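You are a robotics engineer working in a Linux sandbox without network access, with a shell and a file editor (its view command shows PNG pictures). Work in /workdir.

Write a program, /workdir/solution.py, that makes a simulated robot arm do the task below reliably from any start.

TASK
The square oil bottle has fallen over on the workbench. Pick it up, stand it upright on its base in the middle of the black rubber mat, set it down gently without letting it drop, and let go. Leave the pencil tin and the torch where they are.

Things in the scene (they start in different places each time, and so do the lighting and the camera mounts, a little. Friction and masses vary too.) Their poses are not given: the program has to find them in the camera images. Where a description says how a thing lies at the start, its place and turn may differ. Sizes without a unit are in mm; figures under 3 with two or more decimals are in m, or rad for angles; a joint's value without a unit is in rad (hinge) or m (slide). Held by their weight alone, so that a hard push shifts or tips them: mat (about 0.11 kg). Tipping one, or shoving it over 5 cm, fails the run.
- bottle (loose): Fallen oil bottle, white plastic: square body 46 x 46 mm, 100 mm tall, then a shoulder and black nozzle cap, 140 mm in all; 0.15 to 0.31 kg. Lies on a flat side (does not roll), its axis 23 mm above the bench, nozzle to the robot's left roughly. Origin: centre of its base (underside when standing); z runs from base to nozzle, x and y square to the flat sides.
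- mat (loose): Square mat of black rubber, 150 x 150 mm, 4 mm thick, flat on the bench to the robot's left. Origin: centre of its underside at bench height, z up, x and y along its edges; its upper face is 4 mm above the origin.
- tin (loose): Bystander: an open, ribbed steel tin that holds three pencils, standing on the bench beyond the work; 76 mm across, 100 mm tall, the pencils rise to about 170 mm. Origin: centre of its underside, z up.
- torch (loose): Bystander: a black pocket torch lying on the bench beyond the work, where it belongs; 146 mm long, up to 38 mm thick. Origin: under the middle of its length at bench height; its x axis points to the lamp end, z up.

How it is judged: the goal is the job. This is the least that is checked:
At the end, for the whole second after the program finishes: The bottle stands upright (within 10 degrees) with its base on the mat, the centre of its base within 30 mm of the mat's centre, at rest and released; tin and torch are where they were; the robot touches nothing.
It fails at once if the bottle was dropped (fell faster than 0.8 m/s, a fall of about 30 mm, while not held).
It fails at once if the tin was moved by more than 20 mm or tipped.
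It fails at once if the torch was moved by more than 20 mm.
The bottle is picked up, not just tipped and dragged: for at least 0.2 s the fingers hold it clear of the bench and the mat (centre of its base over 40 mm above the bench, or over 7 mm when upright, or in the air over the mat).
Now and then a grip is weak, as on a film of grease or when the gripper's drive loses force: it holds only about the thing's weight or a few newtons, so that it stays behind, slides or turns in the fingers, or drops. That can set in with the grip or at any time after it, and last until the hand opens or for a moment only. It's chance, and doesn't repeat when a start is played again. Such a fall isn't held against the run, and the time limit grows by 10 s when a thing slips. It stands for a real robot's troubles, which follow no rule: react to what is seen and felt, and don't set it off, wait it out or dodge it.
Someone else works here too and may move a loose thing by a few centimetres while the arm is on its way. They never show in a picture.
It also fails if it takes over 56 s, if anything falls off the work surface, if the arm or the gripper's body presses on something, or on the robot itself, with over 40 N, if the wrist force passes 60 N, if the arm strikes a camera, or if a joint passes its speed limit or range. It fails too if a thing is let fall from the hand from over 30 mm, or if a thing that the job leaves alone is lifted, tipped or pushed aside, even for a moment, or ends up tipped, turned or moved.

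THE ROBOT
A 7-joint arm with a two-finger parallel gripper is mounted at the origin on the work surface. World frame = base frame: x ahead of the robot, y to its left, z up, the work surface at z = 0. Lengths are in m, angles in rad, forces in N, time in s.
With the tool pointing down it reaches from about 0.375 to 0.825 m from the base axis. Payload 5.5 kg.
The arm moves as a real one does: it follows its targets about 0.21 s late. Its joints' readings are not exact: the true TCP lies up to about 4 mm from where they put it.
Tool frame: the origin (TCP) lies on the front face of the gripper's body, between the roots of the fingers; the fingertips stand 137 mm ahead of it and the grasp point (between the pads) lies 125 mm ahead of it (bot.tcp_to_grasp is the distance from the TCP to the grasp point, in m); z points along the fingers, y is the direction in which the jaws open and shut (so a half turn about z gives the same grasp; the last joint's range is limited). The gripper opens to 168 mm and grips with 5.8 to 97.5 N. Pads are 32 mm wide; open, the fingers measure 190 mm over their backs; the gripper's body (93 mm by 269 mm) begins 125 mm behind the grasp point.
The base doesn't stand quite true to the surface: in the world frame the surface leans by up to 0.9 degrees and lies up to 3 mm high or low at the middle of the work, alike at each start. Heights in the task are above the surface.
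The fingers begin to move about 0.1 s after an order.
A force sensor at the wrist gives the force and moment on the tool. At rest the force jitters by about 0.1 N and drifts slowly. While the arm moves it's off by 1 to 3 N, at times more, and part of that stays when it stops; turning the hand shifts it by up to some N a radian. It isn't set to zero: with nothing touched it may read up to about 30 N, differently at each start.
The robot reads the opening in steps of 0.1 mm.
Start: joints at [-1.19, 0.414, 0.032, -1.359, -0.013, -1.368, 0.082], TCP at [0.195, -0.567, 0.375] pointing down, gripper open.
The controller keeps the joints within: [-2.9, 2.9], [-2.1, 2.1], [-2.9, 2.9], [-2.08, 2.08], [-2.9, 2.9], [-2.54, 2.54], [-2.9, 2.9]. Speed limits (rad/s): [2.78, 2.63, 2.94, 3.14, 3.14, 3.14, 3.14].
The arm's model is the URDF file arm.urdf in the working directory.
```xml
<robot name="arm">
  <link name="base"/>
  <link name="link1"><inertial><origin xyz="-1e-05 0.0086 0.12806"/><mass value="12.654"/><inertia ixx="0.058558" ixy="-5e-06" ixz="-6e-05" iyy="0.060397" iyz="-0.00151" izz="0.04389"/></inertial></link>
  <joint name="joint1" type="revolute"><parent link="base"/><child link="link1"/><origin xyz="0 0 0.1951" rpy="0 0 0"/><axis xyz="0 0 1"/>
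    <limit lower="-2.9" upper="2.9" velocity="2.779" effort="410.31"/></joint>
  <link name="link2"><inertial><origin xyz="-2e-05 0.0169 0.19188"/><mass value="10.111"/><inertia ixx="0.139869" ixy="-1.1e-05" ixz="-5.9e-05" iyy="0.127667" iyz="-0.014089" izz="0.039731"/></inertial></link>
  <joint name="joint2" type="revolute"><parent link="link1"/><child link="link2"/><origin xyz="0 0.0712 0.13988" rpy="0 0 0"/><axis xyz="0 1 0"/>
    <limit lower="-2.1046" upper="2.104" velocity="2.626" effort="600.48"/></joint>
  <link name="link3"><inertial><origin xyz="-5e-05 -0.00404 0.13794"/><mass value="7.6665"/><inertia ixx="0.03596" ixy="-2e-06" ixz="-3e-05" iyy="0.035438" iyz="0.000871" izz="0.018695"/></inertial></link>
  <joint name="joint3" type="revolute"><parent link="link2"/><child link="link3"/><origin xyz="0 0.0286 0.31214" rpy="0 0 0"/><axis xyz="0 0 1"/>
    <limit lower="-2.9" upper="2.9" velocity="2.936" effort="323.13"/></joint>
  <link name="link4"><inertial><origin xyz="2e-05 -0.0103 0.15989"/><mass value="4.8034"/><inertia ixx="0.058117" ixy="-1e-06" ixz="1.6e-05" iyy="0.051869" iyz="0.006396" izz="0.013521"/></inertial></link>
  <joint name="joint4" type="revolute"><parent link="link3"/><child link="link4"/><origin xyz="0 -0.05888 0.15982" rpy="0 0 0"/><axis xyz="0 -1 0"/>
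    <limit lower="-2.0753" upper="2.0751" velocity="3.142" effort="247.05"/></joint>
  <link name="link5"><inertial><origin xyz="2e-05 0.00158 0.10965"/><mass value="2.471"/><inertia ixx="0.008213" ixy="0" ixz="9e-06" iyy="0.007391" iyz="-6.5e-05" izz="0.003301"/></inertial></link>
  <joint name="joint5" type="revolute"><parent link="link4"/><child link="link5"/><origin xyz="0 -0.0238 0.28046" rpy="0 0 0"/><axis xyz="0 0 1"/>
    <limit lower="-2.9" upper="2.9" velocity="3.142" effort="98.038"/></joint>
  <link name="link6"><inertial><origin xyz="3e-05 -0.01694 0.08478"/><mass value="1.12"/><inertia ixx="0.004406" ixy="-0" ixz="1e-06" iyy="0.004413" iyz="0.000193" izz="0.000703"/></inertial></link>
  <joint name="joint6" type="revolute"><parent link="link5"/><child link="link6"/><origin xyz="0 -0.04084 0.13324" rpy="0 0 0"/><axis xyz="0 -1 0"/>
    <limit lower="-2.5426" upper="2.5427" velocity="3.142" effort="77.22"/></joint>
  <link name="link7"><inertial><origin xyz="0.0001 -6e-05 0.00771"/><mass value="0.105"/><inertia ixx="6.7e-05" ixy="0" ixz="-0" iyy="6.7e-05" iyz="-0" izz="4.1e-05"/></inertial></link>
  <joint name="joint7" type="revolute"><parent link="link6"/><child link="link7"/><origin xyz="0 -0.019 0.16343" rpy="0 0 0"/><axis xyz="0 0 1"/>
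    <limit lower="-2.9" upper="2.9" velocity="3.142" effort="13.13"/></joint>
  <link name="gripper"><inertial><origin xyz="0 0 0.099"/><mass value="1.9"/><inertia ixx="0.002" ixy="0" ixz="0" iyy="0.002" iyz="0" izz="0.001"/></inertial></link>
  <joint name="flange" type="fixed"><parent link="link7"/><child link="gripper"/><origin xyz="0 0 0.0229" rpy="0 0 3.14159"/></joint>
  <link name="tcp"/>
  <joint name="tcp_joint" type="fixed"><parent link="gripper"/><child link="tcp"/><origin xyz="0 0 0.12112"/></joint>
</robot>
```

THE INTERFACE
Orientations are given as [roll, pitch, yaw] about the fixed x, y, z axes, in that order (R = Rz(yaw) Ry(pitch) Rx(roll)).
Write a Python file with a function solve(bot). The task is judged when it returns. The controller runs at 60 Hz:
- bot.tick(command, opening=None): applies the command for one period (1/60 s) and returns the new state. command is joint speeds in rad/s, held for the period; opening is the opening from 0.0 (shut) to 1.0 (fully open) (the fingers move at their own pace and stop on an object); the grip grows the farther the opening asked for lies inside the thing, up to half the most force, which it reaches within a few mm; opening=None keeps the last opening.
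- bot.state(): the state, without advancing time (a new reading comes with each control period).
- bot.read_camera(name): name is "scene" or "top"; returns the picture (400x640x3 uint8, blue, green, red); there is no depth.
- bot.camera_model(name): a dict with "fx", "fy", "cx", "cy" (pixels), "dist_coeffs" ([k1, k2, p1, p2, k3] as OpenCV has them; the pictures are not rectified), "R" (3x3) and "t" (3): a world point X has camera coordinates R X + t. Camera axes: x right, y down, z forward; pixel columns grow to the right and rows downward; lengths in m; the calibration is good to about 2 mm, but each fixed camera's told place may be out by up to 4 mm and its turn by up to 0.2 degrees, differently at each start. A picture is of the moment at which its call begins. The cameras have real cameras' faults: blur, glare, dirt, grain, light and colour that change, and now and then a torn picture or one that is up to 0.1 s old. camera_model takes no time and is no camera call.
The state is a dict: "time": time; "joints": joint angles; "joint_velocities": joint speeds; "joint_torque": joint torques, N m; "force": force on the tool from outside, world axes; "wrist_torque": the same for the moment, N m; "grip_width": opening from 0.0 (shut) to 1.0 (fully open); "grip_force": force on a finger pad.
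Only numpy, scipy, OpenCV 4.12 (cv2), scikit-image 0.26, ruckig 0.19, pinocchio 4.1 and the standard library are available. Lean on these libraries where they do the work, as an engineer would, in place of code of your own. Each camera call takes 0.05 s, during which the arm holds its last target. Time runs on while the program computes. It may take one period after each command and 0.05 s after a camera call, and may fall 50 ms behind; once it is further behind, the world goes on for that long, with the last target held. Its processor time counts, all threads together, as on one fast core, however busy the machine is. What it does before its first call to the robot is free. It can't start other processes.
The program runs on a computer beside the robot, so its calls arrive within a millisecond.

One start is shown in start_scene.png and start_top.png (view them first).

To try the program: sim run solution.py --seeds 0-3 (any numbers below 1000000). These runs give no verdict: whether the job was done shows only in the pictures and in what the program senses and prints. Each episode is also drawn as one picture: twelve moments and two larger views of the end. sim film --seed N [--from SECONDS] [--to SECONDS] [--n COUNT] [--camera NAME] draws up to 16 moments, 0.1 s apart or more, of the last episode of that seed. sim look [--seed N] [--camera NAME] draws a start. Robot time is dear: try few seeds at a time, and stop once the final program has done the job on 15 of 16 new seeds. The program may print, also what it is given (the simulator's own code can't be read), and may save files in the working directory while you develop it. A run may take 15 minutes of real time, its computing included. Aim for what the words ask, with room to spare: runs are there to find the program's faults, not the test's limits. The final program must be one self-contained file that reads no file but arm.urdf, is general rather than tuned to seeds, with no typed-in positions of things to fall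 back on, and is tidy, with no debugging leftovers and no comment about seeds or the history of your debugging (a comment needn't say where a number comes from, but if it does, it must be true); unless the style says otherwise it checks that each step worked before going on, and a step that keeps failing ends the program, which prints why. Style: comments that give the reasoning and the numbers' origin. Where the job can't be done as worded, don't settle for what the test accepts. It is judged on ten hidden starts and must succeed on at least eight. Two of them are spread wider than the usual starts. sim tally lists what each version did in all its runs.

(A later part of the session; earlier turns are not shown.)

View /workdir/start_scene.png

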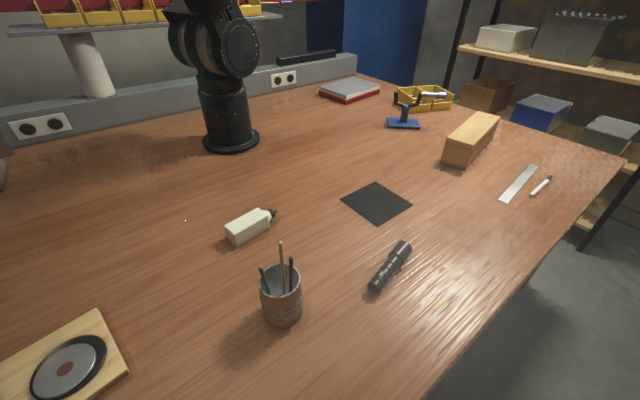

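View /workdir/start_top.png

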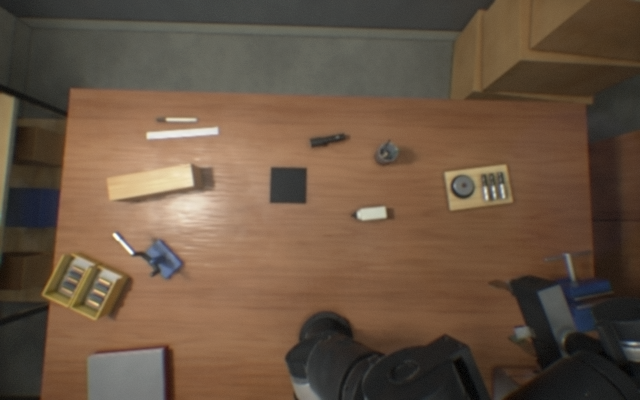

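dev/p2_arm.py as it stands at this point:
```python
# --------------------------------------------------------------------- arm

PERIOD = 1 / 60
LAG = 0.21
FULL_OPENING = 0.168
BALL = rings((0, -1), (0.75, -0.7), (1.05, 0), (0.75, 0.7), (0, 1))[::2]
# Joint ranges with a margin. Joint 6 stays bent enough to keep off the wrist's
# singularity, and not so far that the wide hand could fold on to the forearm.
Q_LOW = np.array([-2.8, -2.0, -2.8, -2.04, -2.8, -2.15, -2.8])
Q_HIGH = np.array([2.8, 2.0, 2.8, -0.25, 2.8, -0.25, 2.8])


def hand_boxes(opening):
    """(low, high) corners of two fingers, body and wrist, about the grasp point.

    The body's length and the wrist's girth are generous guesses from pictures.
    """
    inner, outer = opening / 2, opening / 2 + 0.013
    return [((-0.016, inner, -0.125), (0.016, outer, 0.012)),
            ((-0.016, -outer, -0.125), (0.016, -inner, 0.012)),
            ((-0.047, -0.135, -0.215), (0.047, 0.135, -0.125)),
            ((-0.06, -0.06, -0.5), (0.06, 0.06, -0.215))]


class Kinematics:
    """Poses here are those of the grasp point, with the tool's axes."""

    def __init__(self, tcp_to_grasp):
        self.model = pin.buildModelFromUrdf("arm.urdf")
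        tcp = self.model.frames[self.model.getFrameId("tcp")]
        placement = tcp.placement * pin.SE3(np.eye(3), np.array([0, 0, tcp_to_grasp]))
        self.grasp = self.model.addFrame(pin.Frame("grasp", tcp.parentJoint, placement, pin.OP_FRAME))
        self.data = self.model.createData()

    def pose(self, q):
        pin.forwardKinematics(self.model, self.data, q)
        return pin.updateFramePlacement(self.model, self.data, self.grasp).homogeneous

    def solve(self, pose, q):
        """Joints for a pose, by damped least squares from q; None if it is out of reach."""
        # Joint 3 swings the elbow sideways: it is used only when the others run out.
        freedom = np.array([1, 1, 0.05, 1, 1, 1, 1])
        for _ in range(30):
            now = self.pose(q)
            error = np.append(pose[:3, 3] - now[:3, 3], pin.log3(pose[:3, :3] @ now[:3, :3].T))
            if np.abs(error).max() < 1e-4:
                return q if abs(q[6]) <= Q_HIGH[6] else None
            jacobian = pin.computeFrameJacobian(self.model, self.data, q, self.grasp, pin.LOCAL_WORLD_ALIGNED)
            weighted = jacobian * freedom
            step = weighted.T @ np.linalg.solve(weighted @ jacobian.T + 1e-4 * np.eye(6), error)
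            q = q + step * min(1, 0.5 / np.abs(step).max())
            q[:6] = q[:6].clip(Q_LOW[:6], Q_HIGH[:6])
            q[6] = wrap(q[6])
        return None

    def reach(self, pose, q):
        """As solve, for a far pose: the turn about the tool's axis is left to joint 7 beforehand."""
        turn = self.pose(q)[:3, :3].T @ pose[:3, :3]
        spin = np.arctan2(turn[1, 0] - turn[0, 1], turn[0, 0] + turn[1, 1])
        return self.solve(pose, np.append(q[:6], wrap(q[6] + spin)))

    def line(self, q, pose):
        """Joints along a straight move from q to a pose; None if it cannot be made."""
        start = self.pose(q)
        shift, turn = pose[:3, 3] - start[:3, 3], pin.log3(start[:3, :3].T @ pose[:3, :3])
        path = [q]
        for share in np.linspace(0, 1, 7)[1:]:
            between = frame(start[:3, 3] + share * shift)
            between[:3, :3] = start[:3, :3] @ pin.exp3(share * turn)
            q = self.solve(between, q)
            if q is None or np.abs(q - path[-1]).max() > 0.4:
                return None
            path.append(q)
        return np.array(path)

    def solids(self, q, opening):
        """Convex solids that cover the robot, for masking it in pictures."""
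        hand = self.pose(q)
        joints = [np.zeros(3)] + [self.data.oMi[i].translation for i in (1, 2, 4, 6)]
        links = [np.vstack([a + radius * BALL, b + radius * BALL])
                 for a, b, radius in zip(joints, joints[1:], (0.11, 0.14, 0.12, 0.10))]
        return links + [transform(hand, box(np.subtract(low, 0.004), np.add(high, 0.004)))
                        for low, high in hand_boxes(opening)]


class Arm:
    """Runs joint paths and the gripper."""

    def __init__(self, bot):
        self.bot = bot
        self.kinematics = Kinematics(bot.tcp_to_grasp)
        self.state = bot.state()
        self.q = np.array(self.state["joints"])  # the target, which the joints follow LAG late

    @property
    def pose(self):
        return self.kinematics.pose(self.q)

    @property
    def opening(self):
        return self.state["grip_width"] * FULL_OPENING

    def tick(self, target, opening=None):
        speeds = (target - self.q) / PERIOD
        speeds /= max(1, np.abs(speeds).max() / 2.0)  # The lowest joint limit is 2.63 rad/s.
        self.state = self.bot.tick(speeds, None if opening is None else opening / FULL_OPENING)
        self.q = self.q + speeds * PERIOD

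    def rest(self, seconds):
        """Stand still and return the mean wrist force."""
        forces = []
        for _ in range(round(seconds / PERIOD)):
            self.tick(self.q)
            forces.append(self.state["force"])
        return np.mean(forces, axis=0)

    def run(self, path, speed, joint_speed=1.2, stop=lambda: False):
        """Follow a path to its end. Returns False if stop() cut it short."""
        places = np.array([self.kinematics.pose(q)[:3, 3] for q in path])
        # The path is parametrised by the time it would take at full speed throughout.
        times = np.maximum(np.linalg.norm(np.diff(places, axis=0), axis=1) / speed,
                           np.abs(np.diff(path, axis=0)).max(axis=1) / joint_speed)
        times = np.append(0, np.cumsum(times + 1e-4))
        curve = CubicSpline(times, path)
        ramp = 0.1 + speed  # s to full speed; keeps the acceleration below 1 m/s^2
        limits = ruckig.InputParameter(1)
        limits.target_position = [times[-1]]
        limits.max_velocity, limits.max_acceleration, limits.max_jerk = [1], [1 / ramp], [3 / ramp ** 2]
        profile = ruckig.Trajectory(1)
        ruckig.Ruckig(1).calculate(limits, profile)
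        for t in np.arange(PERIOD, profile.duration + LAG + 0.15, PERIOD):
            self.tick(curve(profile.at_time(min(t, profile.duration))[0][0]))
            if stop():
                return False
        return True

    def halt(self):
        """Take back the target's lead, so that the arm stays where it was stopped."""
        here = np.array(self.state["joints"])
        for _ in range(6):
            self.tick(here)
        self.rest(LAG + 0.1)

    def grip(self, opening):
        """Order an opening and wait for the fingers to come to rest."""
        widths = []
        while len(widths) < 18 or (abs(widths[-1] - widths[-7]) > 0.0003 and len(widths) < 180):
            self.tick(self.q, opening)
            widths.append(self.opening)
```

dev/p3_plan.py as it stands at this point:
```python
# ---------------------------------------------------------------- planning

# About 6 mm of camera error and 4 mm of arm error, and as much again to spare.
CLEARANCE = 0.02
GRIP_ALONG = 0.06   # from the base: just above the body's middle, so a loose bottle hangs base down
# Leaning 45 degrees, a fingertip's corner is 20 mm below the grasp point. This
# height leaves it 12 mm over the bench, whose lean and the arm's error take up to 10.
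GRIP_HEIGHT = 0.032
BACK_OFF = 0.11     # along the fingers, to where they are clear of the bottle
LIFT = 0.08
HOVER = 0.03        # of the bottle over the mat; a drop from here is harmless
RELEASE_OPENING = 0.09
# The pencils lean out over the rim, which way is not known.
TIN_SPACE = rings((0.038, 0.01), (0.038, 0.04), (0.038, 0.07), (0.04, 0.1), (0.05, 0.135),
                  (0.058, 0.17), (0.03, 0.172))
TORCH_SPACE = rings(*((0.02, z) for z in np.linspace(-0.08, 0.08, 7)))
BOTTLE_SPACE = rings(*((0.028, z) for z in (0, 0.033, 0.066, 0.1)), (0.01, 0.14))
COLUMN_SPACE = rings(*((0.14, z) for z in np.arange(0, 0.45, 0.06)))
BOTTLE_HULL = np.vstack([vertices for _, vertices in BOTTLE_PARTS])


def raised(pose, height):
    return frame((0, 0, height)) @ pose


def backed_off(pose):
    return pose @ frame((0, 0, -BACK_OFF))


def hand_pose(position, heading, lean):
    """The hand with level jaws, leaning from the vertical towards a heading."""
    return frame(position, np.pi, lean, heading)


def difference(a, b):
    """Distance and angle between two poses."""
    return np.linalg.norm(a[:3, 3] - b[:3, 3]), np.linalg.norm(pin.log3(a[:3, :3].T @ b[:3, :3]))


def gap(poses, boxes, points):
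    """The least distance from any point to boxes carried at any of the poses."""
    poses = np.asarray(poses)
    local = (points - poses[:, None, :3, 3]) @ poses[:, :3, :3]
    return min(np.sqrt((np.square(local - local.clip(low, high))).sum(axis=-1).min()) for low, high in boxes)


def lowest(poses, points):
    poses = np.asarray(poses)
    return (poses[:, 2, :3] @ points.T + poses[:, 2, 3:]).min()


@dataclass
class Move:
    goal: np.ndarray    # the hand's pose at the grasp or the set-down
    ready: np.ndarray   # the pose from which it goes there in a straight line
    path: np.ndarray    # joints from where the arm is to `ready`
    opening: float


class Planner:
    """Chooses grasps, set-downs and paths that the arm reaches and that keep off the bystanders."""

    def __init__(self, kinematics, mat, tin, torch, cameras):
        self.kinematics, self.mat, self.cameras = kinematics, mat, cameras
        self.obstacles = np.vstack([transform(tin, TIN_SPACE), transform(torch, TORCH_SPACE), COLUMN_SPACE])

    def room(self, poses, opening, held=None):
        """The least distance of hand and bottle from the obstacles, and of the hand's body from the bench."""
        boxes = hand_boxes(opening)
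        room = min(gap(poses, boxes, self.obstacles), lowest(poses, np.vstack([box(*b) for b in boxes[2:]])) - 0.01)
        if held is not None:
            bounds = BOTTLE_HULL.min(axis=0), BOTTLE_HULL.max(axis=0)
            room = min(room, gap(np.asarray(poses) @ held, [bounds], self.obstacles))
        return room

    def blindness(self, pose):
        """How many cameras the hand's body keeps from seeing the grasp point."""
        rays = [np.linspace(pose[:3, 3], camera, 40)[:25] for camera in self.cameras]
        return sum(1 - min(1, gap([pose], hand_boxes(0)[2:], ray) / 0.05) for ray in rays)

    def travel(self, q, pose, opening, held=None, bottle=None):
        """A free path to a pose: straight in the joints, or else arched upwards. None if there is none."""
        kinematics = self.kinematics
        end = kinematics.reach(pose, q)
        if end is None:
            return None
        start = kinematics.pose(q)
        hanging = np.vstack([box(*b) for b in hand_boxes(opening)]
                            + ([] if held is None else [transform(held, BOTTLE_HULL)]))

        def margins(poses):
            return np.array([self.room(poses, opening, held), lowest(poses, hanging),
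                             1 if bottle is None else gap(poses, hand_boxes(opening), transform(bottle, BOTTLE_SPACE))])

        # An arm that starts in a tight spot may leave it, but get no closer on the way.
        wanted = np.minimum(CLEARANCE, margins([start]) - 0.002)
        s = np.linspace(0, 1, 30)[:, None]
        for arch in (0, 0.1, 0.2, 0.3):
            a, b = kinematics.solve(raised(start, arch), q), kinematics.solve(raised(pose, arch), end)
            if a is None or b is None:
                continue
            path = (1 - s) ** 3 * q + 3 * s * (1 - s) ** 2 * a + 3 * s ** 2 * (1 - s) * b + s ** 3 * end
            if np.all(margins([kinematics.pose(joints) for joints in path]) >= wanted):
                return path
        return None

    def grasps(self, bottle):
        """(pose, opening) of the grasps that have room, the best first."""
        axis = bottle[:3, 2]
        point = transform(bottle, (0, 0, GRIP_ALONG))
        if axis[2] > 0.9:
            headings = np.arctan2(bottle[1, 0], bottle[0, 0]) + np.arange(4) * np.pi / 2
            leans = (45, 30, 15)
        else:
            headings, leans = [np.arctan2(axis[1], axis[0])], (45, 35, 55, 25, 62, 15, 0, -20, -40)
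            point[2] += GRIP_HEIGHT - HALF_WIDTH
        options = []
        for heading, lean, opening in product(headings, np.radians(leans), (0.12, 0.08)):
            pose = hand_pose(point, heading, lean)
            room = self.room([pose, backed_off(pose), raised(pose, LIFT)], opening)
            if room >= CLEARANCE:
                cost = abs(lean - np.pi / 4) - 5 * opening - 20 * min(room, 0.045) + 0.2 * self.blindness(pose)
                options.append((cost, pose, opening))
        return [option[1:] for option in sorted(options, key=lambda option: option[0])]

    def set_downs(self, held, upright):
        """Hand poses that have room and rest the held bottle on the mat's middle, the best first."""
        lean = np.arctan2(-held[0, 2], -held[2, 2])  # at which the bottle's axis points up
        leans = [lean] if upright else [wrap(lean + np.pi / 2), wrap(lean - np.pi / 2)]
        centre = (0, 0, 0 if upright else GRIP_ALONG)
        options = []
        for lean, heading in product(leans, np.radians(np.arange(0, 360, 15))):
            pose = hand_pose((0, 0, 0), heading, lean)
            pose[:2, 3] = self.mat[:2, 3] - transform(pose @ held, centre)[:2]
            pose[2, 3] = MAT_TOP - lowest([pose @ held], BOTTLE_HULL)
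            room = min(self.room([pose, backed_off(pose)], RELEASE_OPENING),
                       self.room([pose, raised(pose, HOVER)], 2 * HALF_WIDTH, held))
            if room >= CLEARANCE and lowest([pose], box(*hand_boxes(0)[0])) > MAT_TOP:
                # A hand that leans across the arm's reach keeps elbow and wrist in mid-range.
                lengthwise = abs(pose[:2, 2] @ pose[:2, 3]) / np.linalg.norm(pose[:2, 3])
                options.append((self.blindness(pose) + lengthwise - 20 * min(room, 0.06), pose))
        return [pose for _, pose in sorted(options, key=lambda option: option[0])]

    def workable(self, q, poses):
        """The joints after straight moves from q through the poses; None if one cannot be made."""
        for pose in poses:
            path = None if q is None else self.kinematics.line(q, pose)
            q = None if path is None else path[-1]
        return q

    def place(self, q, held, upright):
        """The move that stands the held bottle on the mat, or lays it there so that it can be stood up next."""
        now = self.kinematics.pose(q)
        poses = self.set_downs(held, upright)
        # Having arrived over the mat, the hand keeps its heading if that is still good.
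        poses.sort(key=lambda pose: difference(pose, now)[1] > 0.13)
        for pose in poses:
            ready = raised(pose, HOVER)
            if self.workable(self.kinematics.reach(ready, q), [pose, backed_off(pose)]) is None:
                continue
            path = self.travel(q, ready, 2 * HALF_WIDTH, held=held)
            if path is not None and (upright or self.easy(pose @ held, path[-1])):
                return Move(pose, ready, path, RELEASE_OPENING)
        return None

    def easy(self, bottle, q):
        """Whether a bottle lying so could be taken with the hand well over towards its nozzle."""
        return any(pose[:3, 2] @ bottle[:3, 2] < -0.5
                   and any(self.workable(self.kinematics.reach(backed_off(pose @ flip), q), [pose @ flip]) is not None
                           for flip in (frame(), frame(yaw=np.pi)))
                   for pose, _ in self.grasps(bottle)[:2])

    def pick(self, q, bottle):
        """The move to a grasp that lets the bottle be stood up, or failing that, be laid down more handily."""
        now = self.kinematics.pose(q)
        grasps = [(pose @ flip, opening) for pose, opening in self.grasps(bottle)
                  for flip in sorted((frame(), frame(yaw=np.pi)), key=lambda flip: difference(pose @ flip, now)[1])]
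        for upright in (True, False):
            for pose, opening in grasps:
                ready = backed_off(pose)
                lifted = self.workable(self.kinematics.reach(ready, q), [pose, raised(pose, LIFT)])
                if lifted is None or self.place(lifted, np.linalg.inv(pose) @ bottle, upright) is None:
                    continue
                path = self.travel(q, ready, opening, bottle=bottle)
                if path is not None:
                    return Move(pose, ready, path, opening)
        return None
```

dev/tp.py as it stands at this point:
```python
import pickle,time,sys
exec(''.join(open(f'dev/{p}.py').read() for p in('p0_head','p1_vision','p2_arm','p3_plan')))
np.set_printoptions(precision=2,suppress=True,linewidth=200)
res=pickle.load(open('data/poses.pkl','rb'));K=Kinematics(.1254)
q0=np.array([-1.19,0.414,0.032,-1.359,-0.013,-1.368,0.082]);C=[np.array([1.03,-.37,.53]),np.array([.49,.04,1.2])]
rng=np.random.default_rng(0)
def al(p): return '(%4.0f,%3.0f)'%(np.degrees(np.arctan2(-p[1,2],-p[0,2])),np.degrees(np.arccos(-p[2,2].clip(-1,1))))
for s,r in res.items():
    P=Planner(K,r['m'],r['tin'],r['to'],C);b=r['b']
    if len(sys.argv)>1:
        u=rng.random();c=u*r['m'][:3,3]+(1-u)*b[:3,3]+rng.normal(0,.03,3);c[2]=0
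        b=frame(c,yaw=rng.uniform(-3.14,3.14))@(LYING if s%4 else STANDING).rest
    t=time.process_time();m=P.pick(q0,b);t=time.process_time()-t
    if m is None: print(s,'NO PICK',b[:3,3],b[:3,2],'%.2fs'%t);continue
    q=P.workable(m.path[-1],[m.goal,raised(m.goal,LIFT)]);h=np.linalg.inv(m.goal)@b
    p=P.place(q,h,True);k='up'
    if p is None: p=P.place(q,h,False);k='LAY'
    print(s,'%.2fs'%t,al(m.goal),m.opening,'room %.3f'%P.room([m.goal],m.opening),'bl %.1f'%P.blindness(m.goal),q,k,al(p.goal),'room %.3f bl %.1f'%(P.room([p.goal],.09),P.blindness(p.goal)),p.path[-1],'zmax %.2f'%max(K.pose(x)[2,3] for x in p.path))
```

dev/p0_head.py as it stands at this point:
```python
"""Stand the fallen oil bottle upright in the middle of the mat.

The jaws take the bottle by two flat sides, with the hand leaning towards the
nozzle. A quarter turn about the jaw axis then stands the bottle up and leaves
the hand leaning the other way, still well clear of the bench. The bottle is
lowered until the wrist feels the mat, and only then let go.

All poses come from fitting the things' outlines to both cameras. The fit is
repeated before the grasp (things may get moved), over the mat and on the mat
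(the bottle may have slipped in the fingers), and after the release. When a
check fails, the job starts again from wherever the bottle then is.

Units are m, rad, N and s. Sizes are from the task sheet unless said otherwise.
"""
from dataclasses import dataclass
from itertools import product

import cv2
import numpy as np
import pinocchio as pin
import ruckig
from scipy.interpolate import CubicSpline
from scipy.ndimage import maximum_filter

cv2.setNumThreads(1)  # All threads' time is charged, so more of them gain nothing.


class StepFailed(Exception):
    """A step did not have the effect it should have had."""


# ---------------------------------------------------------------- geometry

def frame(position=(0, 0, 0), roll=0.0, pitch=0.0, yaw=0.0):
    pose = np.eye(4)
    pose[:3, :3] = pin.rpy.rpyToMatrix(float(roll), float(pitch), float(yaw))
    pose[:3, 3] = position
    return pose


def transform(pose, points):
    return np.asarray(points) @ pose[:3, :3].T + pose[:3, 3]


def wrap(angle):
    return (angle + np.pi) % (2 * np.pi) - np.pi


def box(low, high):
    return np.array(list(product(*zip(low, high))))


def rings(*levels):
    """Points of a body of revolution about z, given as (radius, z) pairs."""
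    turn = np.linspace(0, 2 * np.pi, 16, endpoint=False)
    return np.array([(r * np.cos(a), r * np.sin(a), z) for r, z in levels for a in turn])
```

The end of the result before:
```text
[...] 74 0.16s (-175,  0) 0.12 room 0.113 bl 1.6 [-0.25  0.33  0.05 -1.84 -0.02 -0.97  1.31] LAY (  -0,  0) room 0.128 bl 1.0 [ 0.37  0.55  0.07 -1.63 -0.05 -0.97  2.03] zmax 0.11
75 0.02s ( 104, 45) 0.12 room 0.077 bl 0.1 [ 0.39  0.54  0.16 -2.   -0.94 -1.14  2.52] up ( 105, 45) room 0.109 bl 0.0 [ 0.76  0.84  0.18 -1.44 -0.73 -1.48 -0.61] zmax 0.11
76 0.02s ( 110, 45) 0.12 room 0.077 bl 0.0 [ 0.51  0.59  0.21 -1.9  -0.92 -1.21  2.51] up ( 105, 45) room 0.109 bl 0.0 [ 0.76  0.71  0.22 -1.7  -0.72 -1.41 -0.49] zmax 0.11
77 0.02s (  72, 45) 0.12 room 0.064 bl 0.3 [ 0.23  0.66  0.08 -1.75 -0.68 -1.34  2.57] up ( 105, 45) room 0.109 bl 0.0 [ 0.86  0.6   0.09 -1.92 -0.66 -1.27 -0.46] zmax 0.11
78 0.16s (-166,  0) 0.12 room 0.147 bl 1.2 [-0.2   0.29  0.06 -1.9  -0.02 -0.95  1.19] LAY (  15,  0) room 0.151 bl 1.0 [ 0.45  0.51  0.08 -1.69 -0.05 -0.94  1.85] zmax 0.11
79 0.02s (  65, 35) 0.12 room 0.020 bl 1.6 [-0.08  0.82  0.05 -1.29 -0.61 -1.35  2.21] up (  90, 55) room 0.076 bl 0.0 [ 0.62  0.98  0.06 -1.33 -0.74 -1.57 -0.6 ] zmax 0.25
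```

```bash
cd /workdir; python - <<'E'
s=open('dev/p2_arm.py').read()
a=s.index('    def solve(self');b=s.index('    def line(self')
s=s[:a]+'''    def solve(self, pose, q):
        """Joints for a pose, by damped least squares from q with joint 3 kept; None if out of reach."""
        for _ in range(12):
            now = self.pose(q)
            error = np.append(pose[:3, 3] - now[:3, 3], pin.log3(pose[:3, :3] @ now[:3, :3].T))
            if np.abs(error).max() < 1e-4:
                return q if abs(q[6]) <= Q_HIGH[6] else None
            jacobian = pin.computeFrameJacobian(self.model, self.data, q, self.grasp, pin.LOCAL_WORLD_ALIGNED)
            jacobian[:, 2] = 0
            step = jacobian.T @ np.linalg.solve(jacobian @ jacobian.T + 1e-4 * np.eye(6), error)
            q = q + step * min(1, 0.6 / np.abs(step).max())
            q[:6] = q[:6].clip(Q_LOW[:6], Q_HIGH[:6])
            q[6] = wrap(q[6])
        return None

    def reach(self, poses, q):
        """Joints at the first and last of the poses, which are passed in straight lines; None if they can't be.

        The elbow folds only so far, and a leaning hand often wants the wrist nearer
        than that. Joint 3 then swings the elbow out, taking the offset shoulder away.
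        """
        wrist = transform(poses[0], (0, 0, -0.43))
        for swing in (q[2], 0.0, -0.5, -1.0, 0.5):
            guess = np.array([np.arctan2(wrist[1], wrist[0]) - 0.7 * swing, 0.7, swing, -1.6, 0, -1.1, 0])
            turn = self.pose(guess)[:3, :3].T @ poses[0][:3, :3]
            guess[6] = np.arctan2(turn[1, 0] - turn[0, 1], turn[0, 0] + turn[1, 1])
            first = last = self.solve(poses[0], guess)
            for pose in poses[1:]:
                path = None if last is None else self.line(last, pose)
                last = None if path is None else path[-1]
            # The elbow keeps some travel in hand for the corrections made on the spot.
            if last is not None and min(first[3], last[3]) > Q_LOW[3] + 0.06:
                return first, last
        return None

'''+s[b:]
s=s.replace("-2.04,","-2.05,")
open('dev/p2_arm.py','w').write(s)

s=open('dev/p3_plan.py').read()
s=s.replace('''CLEARANCE = 0.02
''','''CLEARANCE = 0.02
TIGHT_CLEARANCE = 0.008  # only when nothing else is left
# Beside the searched part of the bench stands clutter, about this tall in the pictures.
CLUTTER_Y, CLUTTER_TOP = 0.53, 0.11
''')
a=s.index('    def room(self');b=s.index('    def blindness')
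s=s[:a]+'''    def room(self, poses, opening, held=None):
        """The least distance of hand and bottle from the obstacles, and of the hand's body from the bench."""
        poses, boxes = np.asarray(poses), hand_boxes(opening)
        y, z = (poses[:, axis, :3] @ HAND_EDGES.T + poses[:, axis, 3:] for axis in (1, 2))
        room = min(gap(poses, boxes, self.obstacles), z.min() - 0.01,
                   np.maximum(CLUTTER_Y - np.abs(y), z - CLUTTER_TOP).min())
        if held is not None:
            bounds = BOTTLE_HULL.min(axis=0), BOTTLE_HULL.max(axis=0)
            room = min(room, gap(poses @ held, [bounds], self.obstacles))
        return room

'''+s[b:]
s=s.replace('''

def raised(''','''HAND_EDGES = np.vstack([box((*low[:2], z), (*high[:2], z))[::2]
                        for low, high in hand_boxes(0)[2:] for z in np.linspace(low[2], high[2], 6)])


def raised(''')
s=s.replace('''    def travel(self, q, pose, opening, held=None, bottle=None):
        """A free path to a pose: straight in the joints, or else arched upwards. None if there is none."""
        kinematics = self.kinematics
        end = kinematics.reach(pose, q)
        if end is None:
            return None
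        start = kinematics.pose(q)
''','''    def travel(self, q, end, opening, held=None, bottle=None):
        """A free path between postures: straight in the joints, or else arched upwards. None if there is none."""
        kinematics = self.kinematics
        start, pose = kinematics.pose(q), kinematics.pose(end)
''')
s=s.replace('''        # An arm that starts in a tight spot may leave it, but get no closer on the way.
        wanted = np.minimum(CLEARANCE, margins([start]) - 0.002)''','''        # On the way the arm keeps a double clearance, unless an end of the path has less.
        wanted = np.minimum(2 * CLEARANCE, margins([start, pose]) - 0.003)''')
s=s.replace('def grasps(self, bottle):','def grasps(self, bottle, clearance):').replace('(0.12, 0.08)):','(0.12, 0.085, 0.068)):')
s=s.replace('''            if room >= CLEARANCE:
                cost''','''            if room >= clearance:
                cost''')
s=s.replace("leans = (45, 30, 15)","leans = (45, 30, 15)").replace("(45, 35, 55, 25, 62, 15, 0, -20, -40)","(45, 35, 55, 25, 62, 10, -10, -25, -40)")
a=s.index('    def workable(')
s=s[:a]+'''    def place(self, q, held, upright):
        """The move that stands the held bottle on the mat, or lays it there so that it can be stood up next."""
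        now = self.kinematics.pose(q)
        poses = self.set_downs(held, upright)
        # Having arrived over the mat, the hand keeps its heading if that is still good.
        poses.sort(key=lambda pose: difference(pose, now)[1] > 0.13)
        for pose in poses:
            ready = raised(pose, HOVER)
            joints = self.kinematics.reach([ready, pose, backed_off(pose)], q)
            if joints is None or not (upright or self.handy(pose @ held, joints[0])):
                continue
            path = self.travel(q, joints[0], 2 * HALF_WIDTH, held=held)
            if path is not None:
                return Move(pose, ready, path, RELEASE_OPENING)
        return None

    def handy(self, bottle, q):
        """Whether a bottle lying so could be taken with the hand well over towards its nozzle."""
        return any(pose[:3, 2] @ bottle[:3, 2] < -0.5 and self.kinematics.reach([backed_off(pose), pose], q)
                   for pose, _ in self.grasps(bottle, 1.5 * CLEARANCE)[:1])

    def pick(self, q, bottle):
        """The move to a grasp that lets the bottle be stood up, or failing that, be laid down more handily."""
        now = self.kinematics.pose(q)
        for clearance, upright in product((CLEARANCE, TIGHT_CLEARANCE), (True, False)):
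            for grasp, opening in self.grasps(bottle, clearance):
                # A half turn about the fingers gives the same grasp; the nearer one is tried first.
                for pose in sorted((grasp, grasp @ frame(yaw=np.pi)), key=lambda pose: difference(pose, now)[1]):
                    ready = backed_off(pose)
                    joints = self.kinematics.reach([ready, pose, raised(pose, LIFT)], q)
                    if joints is None or self.place(joints[1], np.linalg.inv(pose) @ bottle, upright) is None:
                        continue
                    path = self.travel(q, joints[0], opening, bottle=bottle)
                    if path is not None:
                        return Move(pose, ready, path, opening)
        return None


'''
open('dev/p3_plan.py','w').write(s)
s=open('dev/tp.py').read()
s=s.replace("q=P.workable(m.path[-1],[m.goal,raised(m.goal,LIFT)])","q=K.line(K.line(m.path[-1],m.goal)[-1],raised(m.goal,LIFT))[-1]")
s=s.replace("    print(s,'%.2fs'%t,al","    if p is None: print(s,'NO PLACE');continue\n    print(s,'%.2fs'%t,al")
open('dev/tp.py','w').write(s)
E
export OMP_NUM_THREADS=1; python dev/tp.py >/tmp/a; cat /tmp/a | grep -v "45) 0.12 room 0.0[5-9]"; echo; python dev/tp.py r >/tmp/b; grep -c LAY /tmp/b; grep NO /tmp/b; awk '{print $2}' /tmp/b | sort | tail
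```

```text
4 0.02s (  86, 45) 0.12 room 0.046 bl 0.0 [ 0.45  0.83  0.03 -1.42 -0.68 -1.42  2.42] up ( 120, 45) room 0.104 bl 0.0 [ 1.    0.63  0.03 -1.89 -0.75 -1.19 -0.57] zmax 0.11
5 0.02s (  90, 45) 0.12 room 0.031 bl 0.2 [ 0.33  0.63  0.03 -1.83 -0.83 -1.17  2.46] up ( 120, 45) room 0.073 bl 0.0 [ 1.17  0.63  0.03 -1.88 -0.64 -1.26 -0.5 ] zmax 0.18
9 0.06s ( 142, 25) 0.12 room 0.037 bl 1.0 [ 0.93  0.81 -1.   -1.78  0.6  -0.61  0.41] up (-105, 65) room 0.041 bl 1.0 [ 0.52  1.27 -1.   -1.71  2.06 -1.86  0.69] zmax 0.16
11 NO PICK [ 0.58 -0.25  0.02] [0.44 0.9  0.  ] 0.98s
14 0.05s ( 126, 25) 0.12 room 0.115 bl 0.8 [ 1.08  0.73 -1.   -1.94  0.33 -0.61  0.95] up ( 150, 65) room 0.052 bl 0.0 [ 1.86  1.47 -1.   -1.84 -0.08 -0.51 -1.16] zmax 0.17
16 0.59s (  84, 62) 0.068 room 0.039 bl 0.0 [ 0.3   0.97  0.03 -1.47 -0.96 -1.47 -0.62] up (  90, 28) room 0.125 bl 0.5 [ 0.51  0.59  0.03 -1.68 -0.47 -1.17  2.36] zmax 0.17
20 0.02s (  76, 25) 0.12 room 0.029 bl 1.1 [ 0.16  0.47  0.03 -1.81 -0.46 -1.1   2.26] up ( 105, 65) room 0.039 bl 0.0 [ 0.88  1.1   0.03 -1.27 -0.84 -1.65 -0.58] zmax 0.17
21 0.02s (  68, 25) 0.12 room 0.036 bl 1.2 [ 0.2   0.57  0.03 -1.63 -0.39 -1.23  2.37] up ( 105, 65) room 0.039 bl 0.0 [ 1.08  1.    0.03 -1.5  -0.67 -1.64 -0.4 ] zmax 0.16
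27 NO PICK [ 0.59 -0.31  0.02] [0.4  0.92 0.  ] 7.58s
30 0.05s ( 109, 25) 0.12 room 0.106 bl 1.0 [ 0.66  0.8  -1.   -1.83  0.43 -0.64  0.81] up ( 105, 65) room 0.039 bl 0.0 [ 1.3   1.53 -1.   -1.13  0.08 -1.37 -1.12] zmax 0.19
33 0.09s (  64, 45) 0.068 room 0.066 bl 0.1 [ 0.2   0.95  0.03 -1.17 -0.61 -1.58  2.43] up ( 105, 45) room 0.109 bl 0.0 [ 0.82  0.69  0.03 -1.78 -0.68 -1.27 -0.57] zmax 0.11
39 0.03s (  66, 35) 0.12 room 0.035 bl 0.9 [ 0.12  0.78  0.03 -1.38 -0.54 -1.38  2.35] up ( -90, 55) room 0.082 bl 1.0 [-0.12  0.71  0.03 -1.73  1.07 -1.16  0.78] zmax 0.17
41 0.07s ( 126, 10) 0.12 room 0.137 bl 1.0 [ 0.51  0.36 -0.5  -1.95  0.03 -0.78  0.97] up (-105, 80) room 0.029 bl 0.4 [ 0.03  1.19 -0.5  -1.86  1.71 -1.84  0.19] zmax 0.19
42 0.04s ( 124, 35) 0.12 room 0.076 bl 0.7 [ 0.87  0.9  -1.   -1.87  0.39 -0.43  0.85] up (-120, 55) room 0.087 bl 0.8 [ 0.67  1.06 -1.   -1.89  2.02 -1.48  0.83] zmax 0.16
43 0.04s ( 138, 25) 0.12 room 0.083 bl 1.0 [ 0.39  0.52 -0.5  -1.88 -0.1  -0.47  0.8 ] up ( 105, 65) room 0.063 bl 0.0 [ 0.94  1.27 -0.5  -1.21 -0.56 -1.3  -0.87] zmax 0.15
44 0.05s ( 102, 25) 0.12 room 0.115 bl 1.0 [ 0.68  0.76 -1.   -1.9   0.35 -0.64  0.98] up ( 105, 65) room 0.039 bl 0.0 [ 1.17  1.58 -1.   -0.88  0.06 -1.48 -1.13] zmax 0.13
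47 0.02s (  62, 55) 0.12 room 0.044 bl 0.0 [ 0.18  0.99  0.03 -1.27 -0.7  -1.63  2.51] up ( 120, 35) room 0.088 bl 0.0 [ 0.92  0.62  0.03 -1.74 -0.63 -1.15 -0.77] zmax 0.11
48 0.05s ( 108, 25) 0.12 room 0.115 bl 1.0 [ 0.9   0.75 -1.   -1.92  0.31 -0.67  1.1 ] up ( 105, 65) room 0.039 bl 0.0 [ 1.11  1.57 -1.   -0.9   0.03 -1.42 -1.16] zmax 0.14
50 0.06s ( 124, 10) 0.12 room 0.137 bl 1.0 [ 0.41  0.39 -0.5  -1.91  0.06 -0.78  0.88] up (-105, 80) room 0.029 bl 0.0 [-0.3   1.22 -0.5  -1.9   1.36 -1.87 -0.04] zmax 0.18
51 0.08s (-131, 40) 0.085 room 0.043 bl 0.0 [-0.8   0.58  0.03 -1.64  0.78 -1.11  1.09] LAY ( 105, 40) room 0.092 bl 0.0 [ 0.82  0.67  0.03 -1.81 -0.64 -1.18 -0.58] zmax 0.13
54 0.02s (  66, 45) 0.12 room 0.049 bl 0.5 [ 0.13  0.79  0.03 -1.5  -0.66 -1.4   2.46] up ( 120, 45) room 0.073 bl 0.0 [ 1.07  0.67  0.03 -1.82 -0.7  -1.25 -0.56] zmax 0.18
55 0.02s (  43, 35) 0.068 room 0.049 bl 1.5 [ 0.03  0.83  0.03 -1.26 -0.4  -1.55  2.55] up ( 120, 55) room 0.037 bl 0.0 [ 1.08  0.86  0.03 -1.61 -0.79 -1.41 -0.55] zmax 0.25
60 0.05s (  93, 62) 0.12 room 0.039 bl 0.0 [ 1.22  1.36 -1.   -1.99  0.09 -0.69  1.94] up ( 105, 28) room 0.058 bl 0.1 [ 1.11  1.29 -1.   -0.83  0.49 -1.47 -1.34] zmax 0.16
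64 0.09s (  67, 35) 0.12 room 0.077 bl 0.4 [ 0.29  0.86  0.03 -1.21 -0.47 -1.51  2.42] up ( 120, 55) room 0.047 bl 0.0 [ 1.09  0.82  0.03 -1.7  -0.78 -1.38 -0.5 ] zmax 0.17
65 0.03s (  73, 35) 0.068 room 0.019 bl 0.8 [ 0.09  0.72  0.03 -1.49 -0.61 -1.26  2.26] up ( 105, 55) room 0.061 bl 0.0 [ 0.86  0.99  0.03 -1.31 -0.75 -1.55 -0.64] zmax 0.25
69 0.05s ( 127, 25) 0.12 room 0.115 bl 0.8 [ 1.12  0.76 -1.   -1.9   0.34 -0.64  0.99] up ( 105, 65) room 0.039 bl 0.0 [ 1.13  1.59 -1.   -0.81  0.05 -1.51 -1.14] zmax 0.13
71 0.02s (  95, 10) 0.12 room 0.061 bl 1.1 [-0.01  0.48  0.03 -1.67 -0.23 -1.    1.63] up (-120, 80) room 0.029 bl 0.0 [ 0.02  1.18 -0.5  -1.94  1.93 -1.81  0.21] zmax 0.20
73 0.02s (  96, 45) 0.085 room 0.048 bl 0.5 [ 0.07  0.58  0.03 -1.96 -1.08 -0.96  2.37] up ( 120, 45) room 0.104 bl 0.0 [ 1.1   0.59  0.03 -1.96 -0.69 -1.2  -0.5 ] zmax 0.18
79 0.02s (  65, 45) 0.068 room 0.021 bl 0.8 [ 0.    0.92  0.03 -1.24 -0.72 -1.44  2.3 ] up (  90, 45) room 0.060 bl 0.0 [ 0.58  0.86  0.03 -1.41 -0.65 -1.43 -0.68] zmax 0.25

3
2 NO PICK [ 0.59 -0.01  0.02] [0.13 0.99 0.  ] 1.33s
6 NO PICK [0.51 0.09 0.02] [0.99 0.16 0.  ] 4.41s
0.09s
0.09s
0.10s
0.12s
0.15s
0.20s
0.23s
0.29s
NO
NO
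```

```bash
cd /workdir; python - <<'E'
s=open('dev/p2_arm.py').read()
s=s.replace("for swing in (q[2], 0.0, -0.5, -1.0, 0.5):","for swing in (0.0, -0.5, -1.0):").replace("def reach(self, poses, q):","def reach(self, poses):")
s=s.replace("Q_HIGH = np.array([2.8, 2.0,","Q_HIGH = np.array([2.8, 1.45,").replace("and not so far that the wide hand could fold on to the forearm.","and not so far that the wide hand could fold on to the forearm.\n# Joint 2 keeps the elbow at least as high as the shoulder.")
open('dev/p2_arm.py','w').write(s)
s=open('dev/p3_plan.py').read()
s=s.replace("backed_off(pose)], q)","backed_off(pose)])").replace("pose], q)","pose])").replace("LIFT)], q)","LIFT)])").replace("handy(self, bottle, q)","handy(self, bottle)").replace("self.handy(pose @ held, joints[0])","self.handy(pose @ held)")
s=s.replace("margins([start, pose]) - 0.003)","0.75 * margins([start, pose]))")
s=s.replace('''        s = np.linspace(0, 1, 30)[:, None]
        for arch in (0, 0.1, 0.2, 0.3):''','''        for arch in (0, 0.06, 0.12, 0.2):''')
s=s.replace('''            path = (1 - s) ** 3 * q + 3 * s * (1 - s) ** 2 * a + 3 * s ** 2 * (1 - s) * b + s ** 3 * end
''','''            # Doubled control points make the curve rise steeply before it goes across.
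            path = BPoly(np.array([q, a, a, b, b, end])[:, None], [0, 1])(np.linspace(0, 1, 40))
''')
s=s.replace("        for lean, heading in product(leans, np.radians(np.arange(0, 360, 15))):","        for lean, heading in product([lean for lean in leans if abs(lean) < MAX_LEAN], np.radians(np.arange(0, 360, 15))):")
s=s.replace("LIFT = 0.08\n","LIFT = 0.08\nMAX_LEAN = np.radians(70)  # beyond this the wrist comes down among the things on the bench\n")
open('dev/p3_plan.py','w').write(s)
E
sed -i 's/import CubicSpline/import BPoly, CubicSpline/' dev/p0_head.py
export OMP_NUM_THREADS=1; python dev/tp.py >/tmp/a; cat /tmp/a | grep -v "45) 0.12 room 0.0[5-9]"; echo; python dev/tp.py r >/tmp/b; grep -c LAY /tmp/b; grep NO /tmp/b; awk '{print $2}' /tmp/b | sort | tail
```

```text
4 0.02s (  86, 45) 0.12 room 0.046 bl 0.0 [ 0.47  0.84  0.   -1.42 -0.66 -1.41  2.4 ] up ( 120, 45) room 0.104 bl 0.0 [ 1.02  0.64  0.   -1.88 -0.74 -1.18 -0.58] zmax 0.11
5 0.02s (  90, 45) 0.12 room 0.031 bl 0.2 [ 0.35  0.64  0.   -1.82 -0.81 -1.16  2.44] up ( 120, 45) room 0.073 bl 0.0 [ 1.19  0.64  0.   -1.87 -0.62 -1.25 -0.51] zmax 0.11
9 0.05s ( 142, 25) 0.12 room 0.037 bl 1.0 [ 0.93  0.81 -1.   -1.78  0.6  -0.61  0.41] up (-105, 65) room 0.041 bl 1.0 [-0.1   0.79  0.   -1.86  1.49 -1.11  0.56] zmax 0.21
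11 0.11s (  64, 55) 0.068 room 0.024 bl 0.0 [ 0.19  1.07  0.   -1.11 -0.71 -1.65  2.42] up ( 120, 35) room 0.103 bl 0.0 [ 0.92  0.6   0.   -1.78 -0.63 -1.11 -0.78] zmax 0.11
14 0.05s ( 126, 25) 0.12 room 0.115 bl 0.8 [ 1.08  0.73 -1.   -1.94  0.33 -0.61  0.95] up (-105, 65) room 0.064 bl 1.0 [-0.31  0.77  0.   -1.92  1.33 -1.2   0.49] zmax 0.21
16 0.02s (  84, 45) 0.068 room 0.038 bl 0.3 [ 0.23  0.79  0.   -1.53 -0.78 -1.26  2.33] up (  90, 45) room 0.109 bl 0.0 [ 0.66  0.79  0.   -1.56 -0.6  -1.38 -0.61] zmax 0.11
20 0.02s (  76, 25) 0.12 room 0.029 bl 1.1 [ 0.19  0.48  0.   -1.8  -0.45 -1.1   2.25] up ( 105, 65) room 0.039 bl 0.0 [ 0.9   1.11  0.   -1.26 -0.82 -1.64 -0.59] zmax 0.16
21 0.02s (  68, 25) 0.12 room 0.036 bl 1.2 [ 0.23  0.58  0.   -1.62 -0.38 -1.22  2.36] up ( 105, 65) room 0.039 bl 0.0 [ 1.1   1.01  0.   -1.49 -0.66 -1.63 -0.41] zmax 0.15
27 NO PICK [ 0.59 -0.31  0.02] [0.4  0.92 0.  ] 7.40s
30 0.04s ( 109, 25) 0.12 room 0.106 bl 1.0 [ 0.66  0.8  -1.   -1.83  0.43 -0.64  0.81] up ( 105, 65) room 0.039 bl 0.0 [ 0.91  1.06  0.   -1.38 -0.8  -1.6  -0.54] zmax 0.14
33 0.03s (  64, 45) 0.12 room 0.043 bl 0.1 [ 0.22  0.96  0.   -1.16 -0.59 -1.58  2.41] up ( 105, 45) room 0.109 bl 0.0 [ 0.85  0.69  0.   -1.77 -0.67 -1.26 -0.58] zmax 0.11
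39 0.03s (  66, 35) 0.12 room 0.035 bl 0.9 [ 0.14  0.79  0.   -1.37 -0.52 -1.38  2.34] up ( -90, 55) room 0.082 bl 1.0 [-0.09  0.71  0.   -1.72  1.09 -1.17  0.77] zmax 0.17
41 0.10s ( 126, 10) 0.12 room 0.137 bl 1.0 [ 0.51  0.36 -0.5  -1.95  0.03 -0.78  0.97] LAY ( 120, 10) room 0.111 bl 0.9 [ 0.72  0.55  0.   -1.68 -0.21 -0.95  1.89] zmax 0.11
42 0.04s ( 124, 35) 0.12 room 0.076 bl 0.7 [ 0.87  0.9  -1.   -1.87  0.39 -0.43  0.85] up (-120, 55) room 0.087 bl 0.8 [ 0.67  1.06 -1.   -1.89  2.02 -1.48  0.83] zmax 0.22
43 0.04s ( 138, 25) 0.12 room 0.083 bl 1.0 [ 0.39  0.52 -0.5  -1.88 -0.1  -0.47  0.8 ] up ( 105, 65) room 0.063 bl 0.0 [ 0.69  1.08  0.   -1.34 -0.98 -1.5  -0.64] zmax 0.14
44 0.05s ( 102, 25) 0.12 room 0.115 bl 1.0 [ 0.68  0.76 -1.   -1.9   0.35 -0.64  0.98] up ( 105, 65) room 0.039 bl 0.0 [ 0.87  1.17  0.   -1.13 -0.84 -1.68 -0.66] zmax 0.15
47 0.03s (  62, 55) 0.12 room 0.044 bl 0.0 [ 0.2   1.    0.   -1.26 -0.68 -1.62  2.5 ] up ( 120, 35) room 0.088 bl 0.0 [ 0.95  0.63  0.   -1.73 -0.61 -1.14 -0.78] zmax 0.11
48 0.05s ( 108, 25) 0.12 room 0.115 bl 1.0 [ 0.9   0.75 -1.   -1.92  0.31 -0.67  1.1 ] up ( 105, 65) room 0.039 bl 0.0 [ 0.81  1.16  0.   -1.15 -0.89 -1.63 -0.68] zmax 0.16
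50 0.10s ( 124, 10) 0.12 room 0.137 bl 1.0 [ 0.41  0.39 -0.5  -1.91  0.06 -0.78  0.88] LAY ( 120, 10) room 0.141 bl 1.0 [ 1.04  0.48 -0.5  -1.95  0.07 -0.78  1.59] zmax 0.11
51 0.04s (-131, 40) 0.085 room 0.043 bl 0.0 [-0.78  0.59  0.   -1.63  0.79 -1.12  1.08] LAY ( 105, 40) room 0.092 bl 0.0 [ 0.84  0.68  0.   -1.8  -0.62 -1.17 -0.59] zmax 0.17
54 0.02s (  66, 45) 0.12 room 0.049 bl 0.5 [ 0.15  0.8   0.   -1.49 -0.65 -1.39  2.45] up ( 120, 45) room 0.073 bl 0.0 [ 1.09  0.67  0.   -1.81 -0.68 -1.24 -0.58] zmax 0.11
55 0.02s (  43, 35) 0.068 room 0.049 bl 1.5 [ 0.05  0.84  0.   -1.25 -0.38 -1.55  2.54] up ( 120, 55) room 0.037 bl 0.0 [ 1.1   0.87  0.   -1.6  -0.77 -1.4  -0.56] zmax 0.21
60 0.05s (  93, 25) 0.12 room 0.115 bl 1.0 [ 0.82  0.72 -1.   -1.97  0.24 -0.71  1.31] up ( -60, 65) room 0.064 bl 1.0 [-0.    1.22  0.   -0.78  0.94 -1.81  0.94] zmax 0.18
65 0.04s (  73, 35) 0.068 room 0.019 bl 0.8 [ 0.11  0.73  0.   -1.48 -0.59 -1.25  2.25] up ( 105, 55) room 0.061 bl 0.0 [ 0.88  1.    0.   -1.3  -0.73 -1.54 -0.65] zmax 0.29
69 0.05s ( 127, 25) 0.12 room 0.115 bl 0.8 [ 1.12  0.76 -1.   -1.9   0.34 -0.64  0.99] up ( 105, 65) room 0.039 bl 0.0 [ 0.86  1.2   0.   -1.06 -0.86 -1.69 -0.7 ] zmax 0.15
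71 0.03s (  95, 25) 0.12 room 0.028 bl 1.0 [ 0.19  0.52  0.   -1.75 -0.52 -1.    2.  ] up (-120, 65) room 0.064 bl 0.4 [ 0.41  1.24 -1.   -1.94  2.1  -1.88  0.58] zmax 0.16
73 0.03s (  96, 45) 0.085 room 0.048 bl 0.5 [ 0.09  0.59  0.   -1.95 -1.06 -0.94  2.36] up ( 120, 45) room 0.104 bl 0.0 [ 1.12  0.6   0.   -1.96 -0.68 -1.19 -0.51] zmax 0.21
79 0.03s (  65, 45) 0.068 room 0.021 bl 0.8 [ 0.02  0.93  0.   -1.23 -0.69 -1.44  2.29] up (  90, 45) room 0.060 bl 0.0 [ 0.6   0.87  0.   -1.4  -0.63 -1.42 -0.69] zmax 0.22

13
2 NO PICK [ 0.59 -0.01  0.02] [0.13 0.99 0.  ] 1.02s
0.08s
0.09s
0.09s
0.12s
0.13s
0.16s
0.20s
0.33s
0.38s
NO
```

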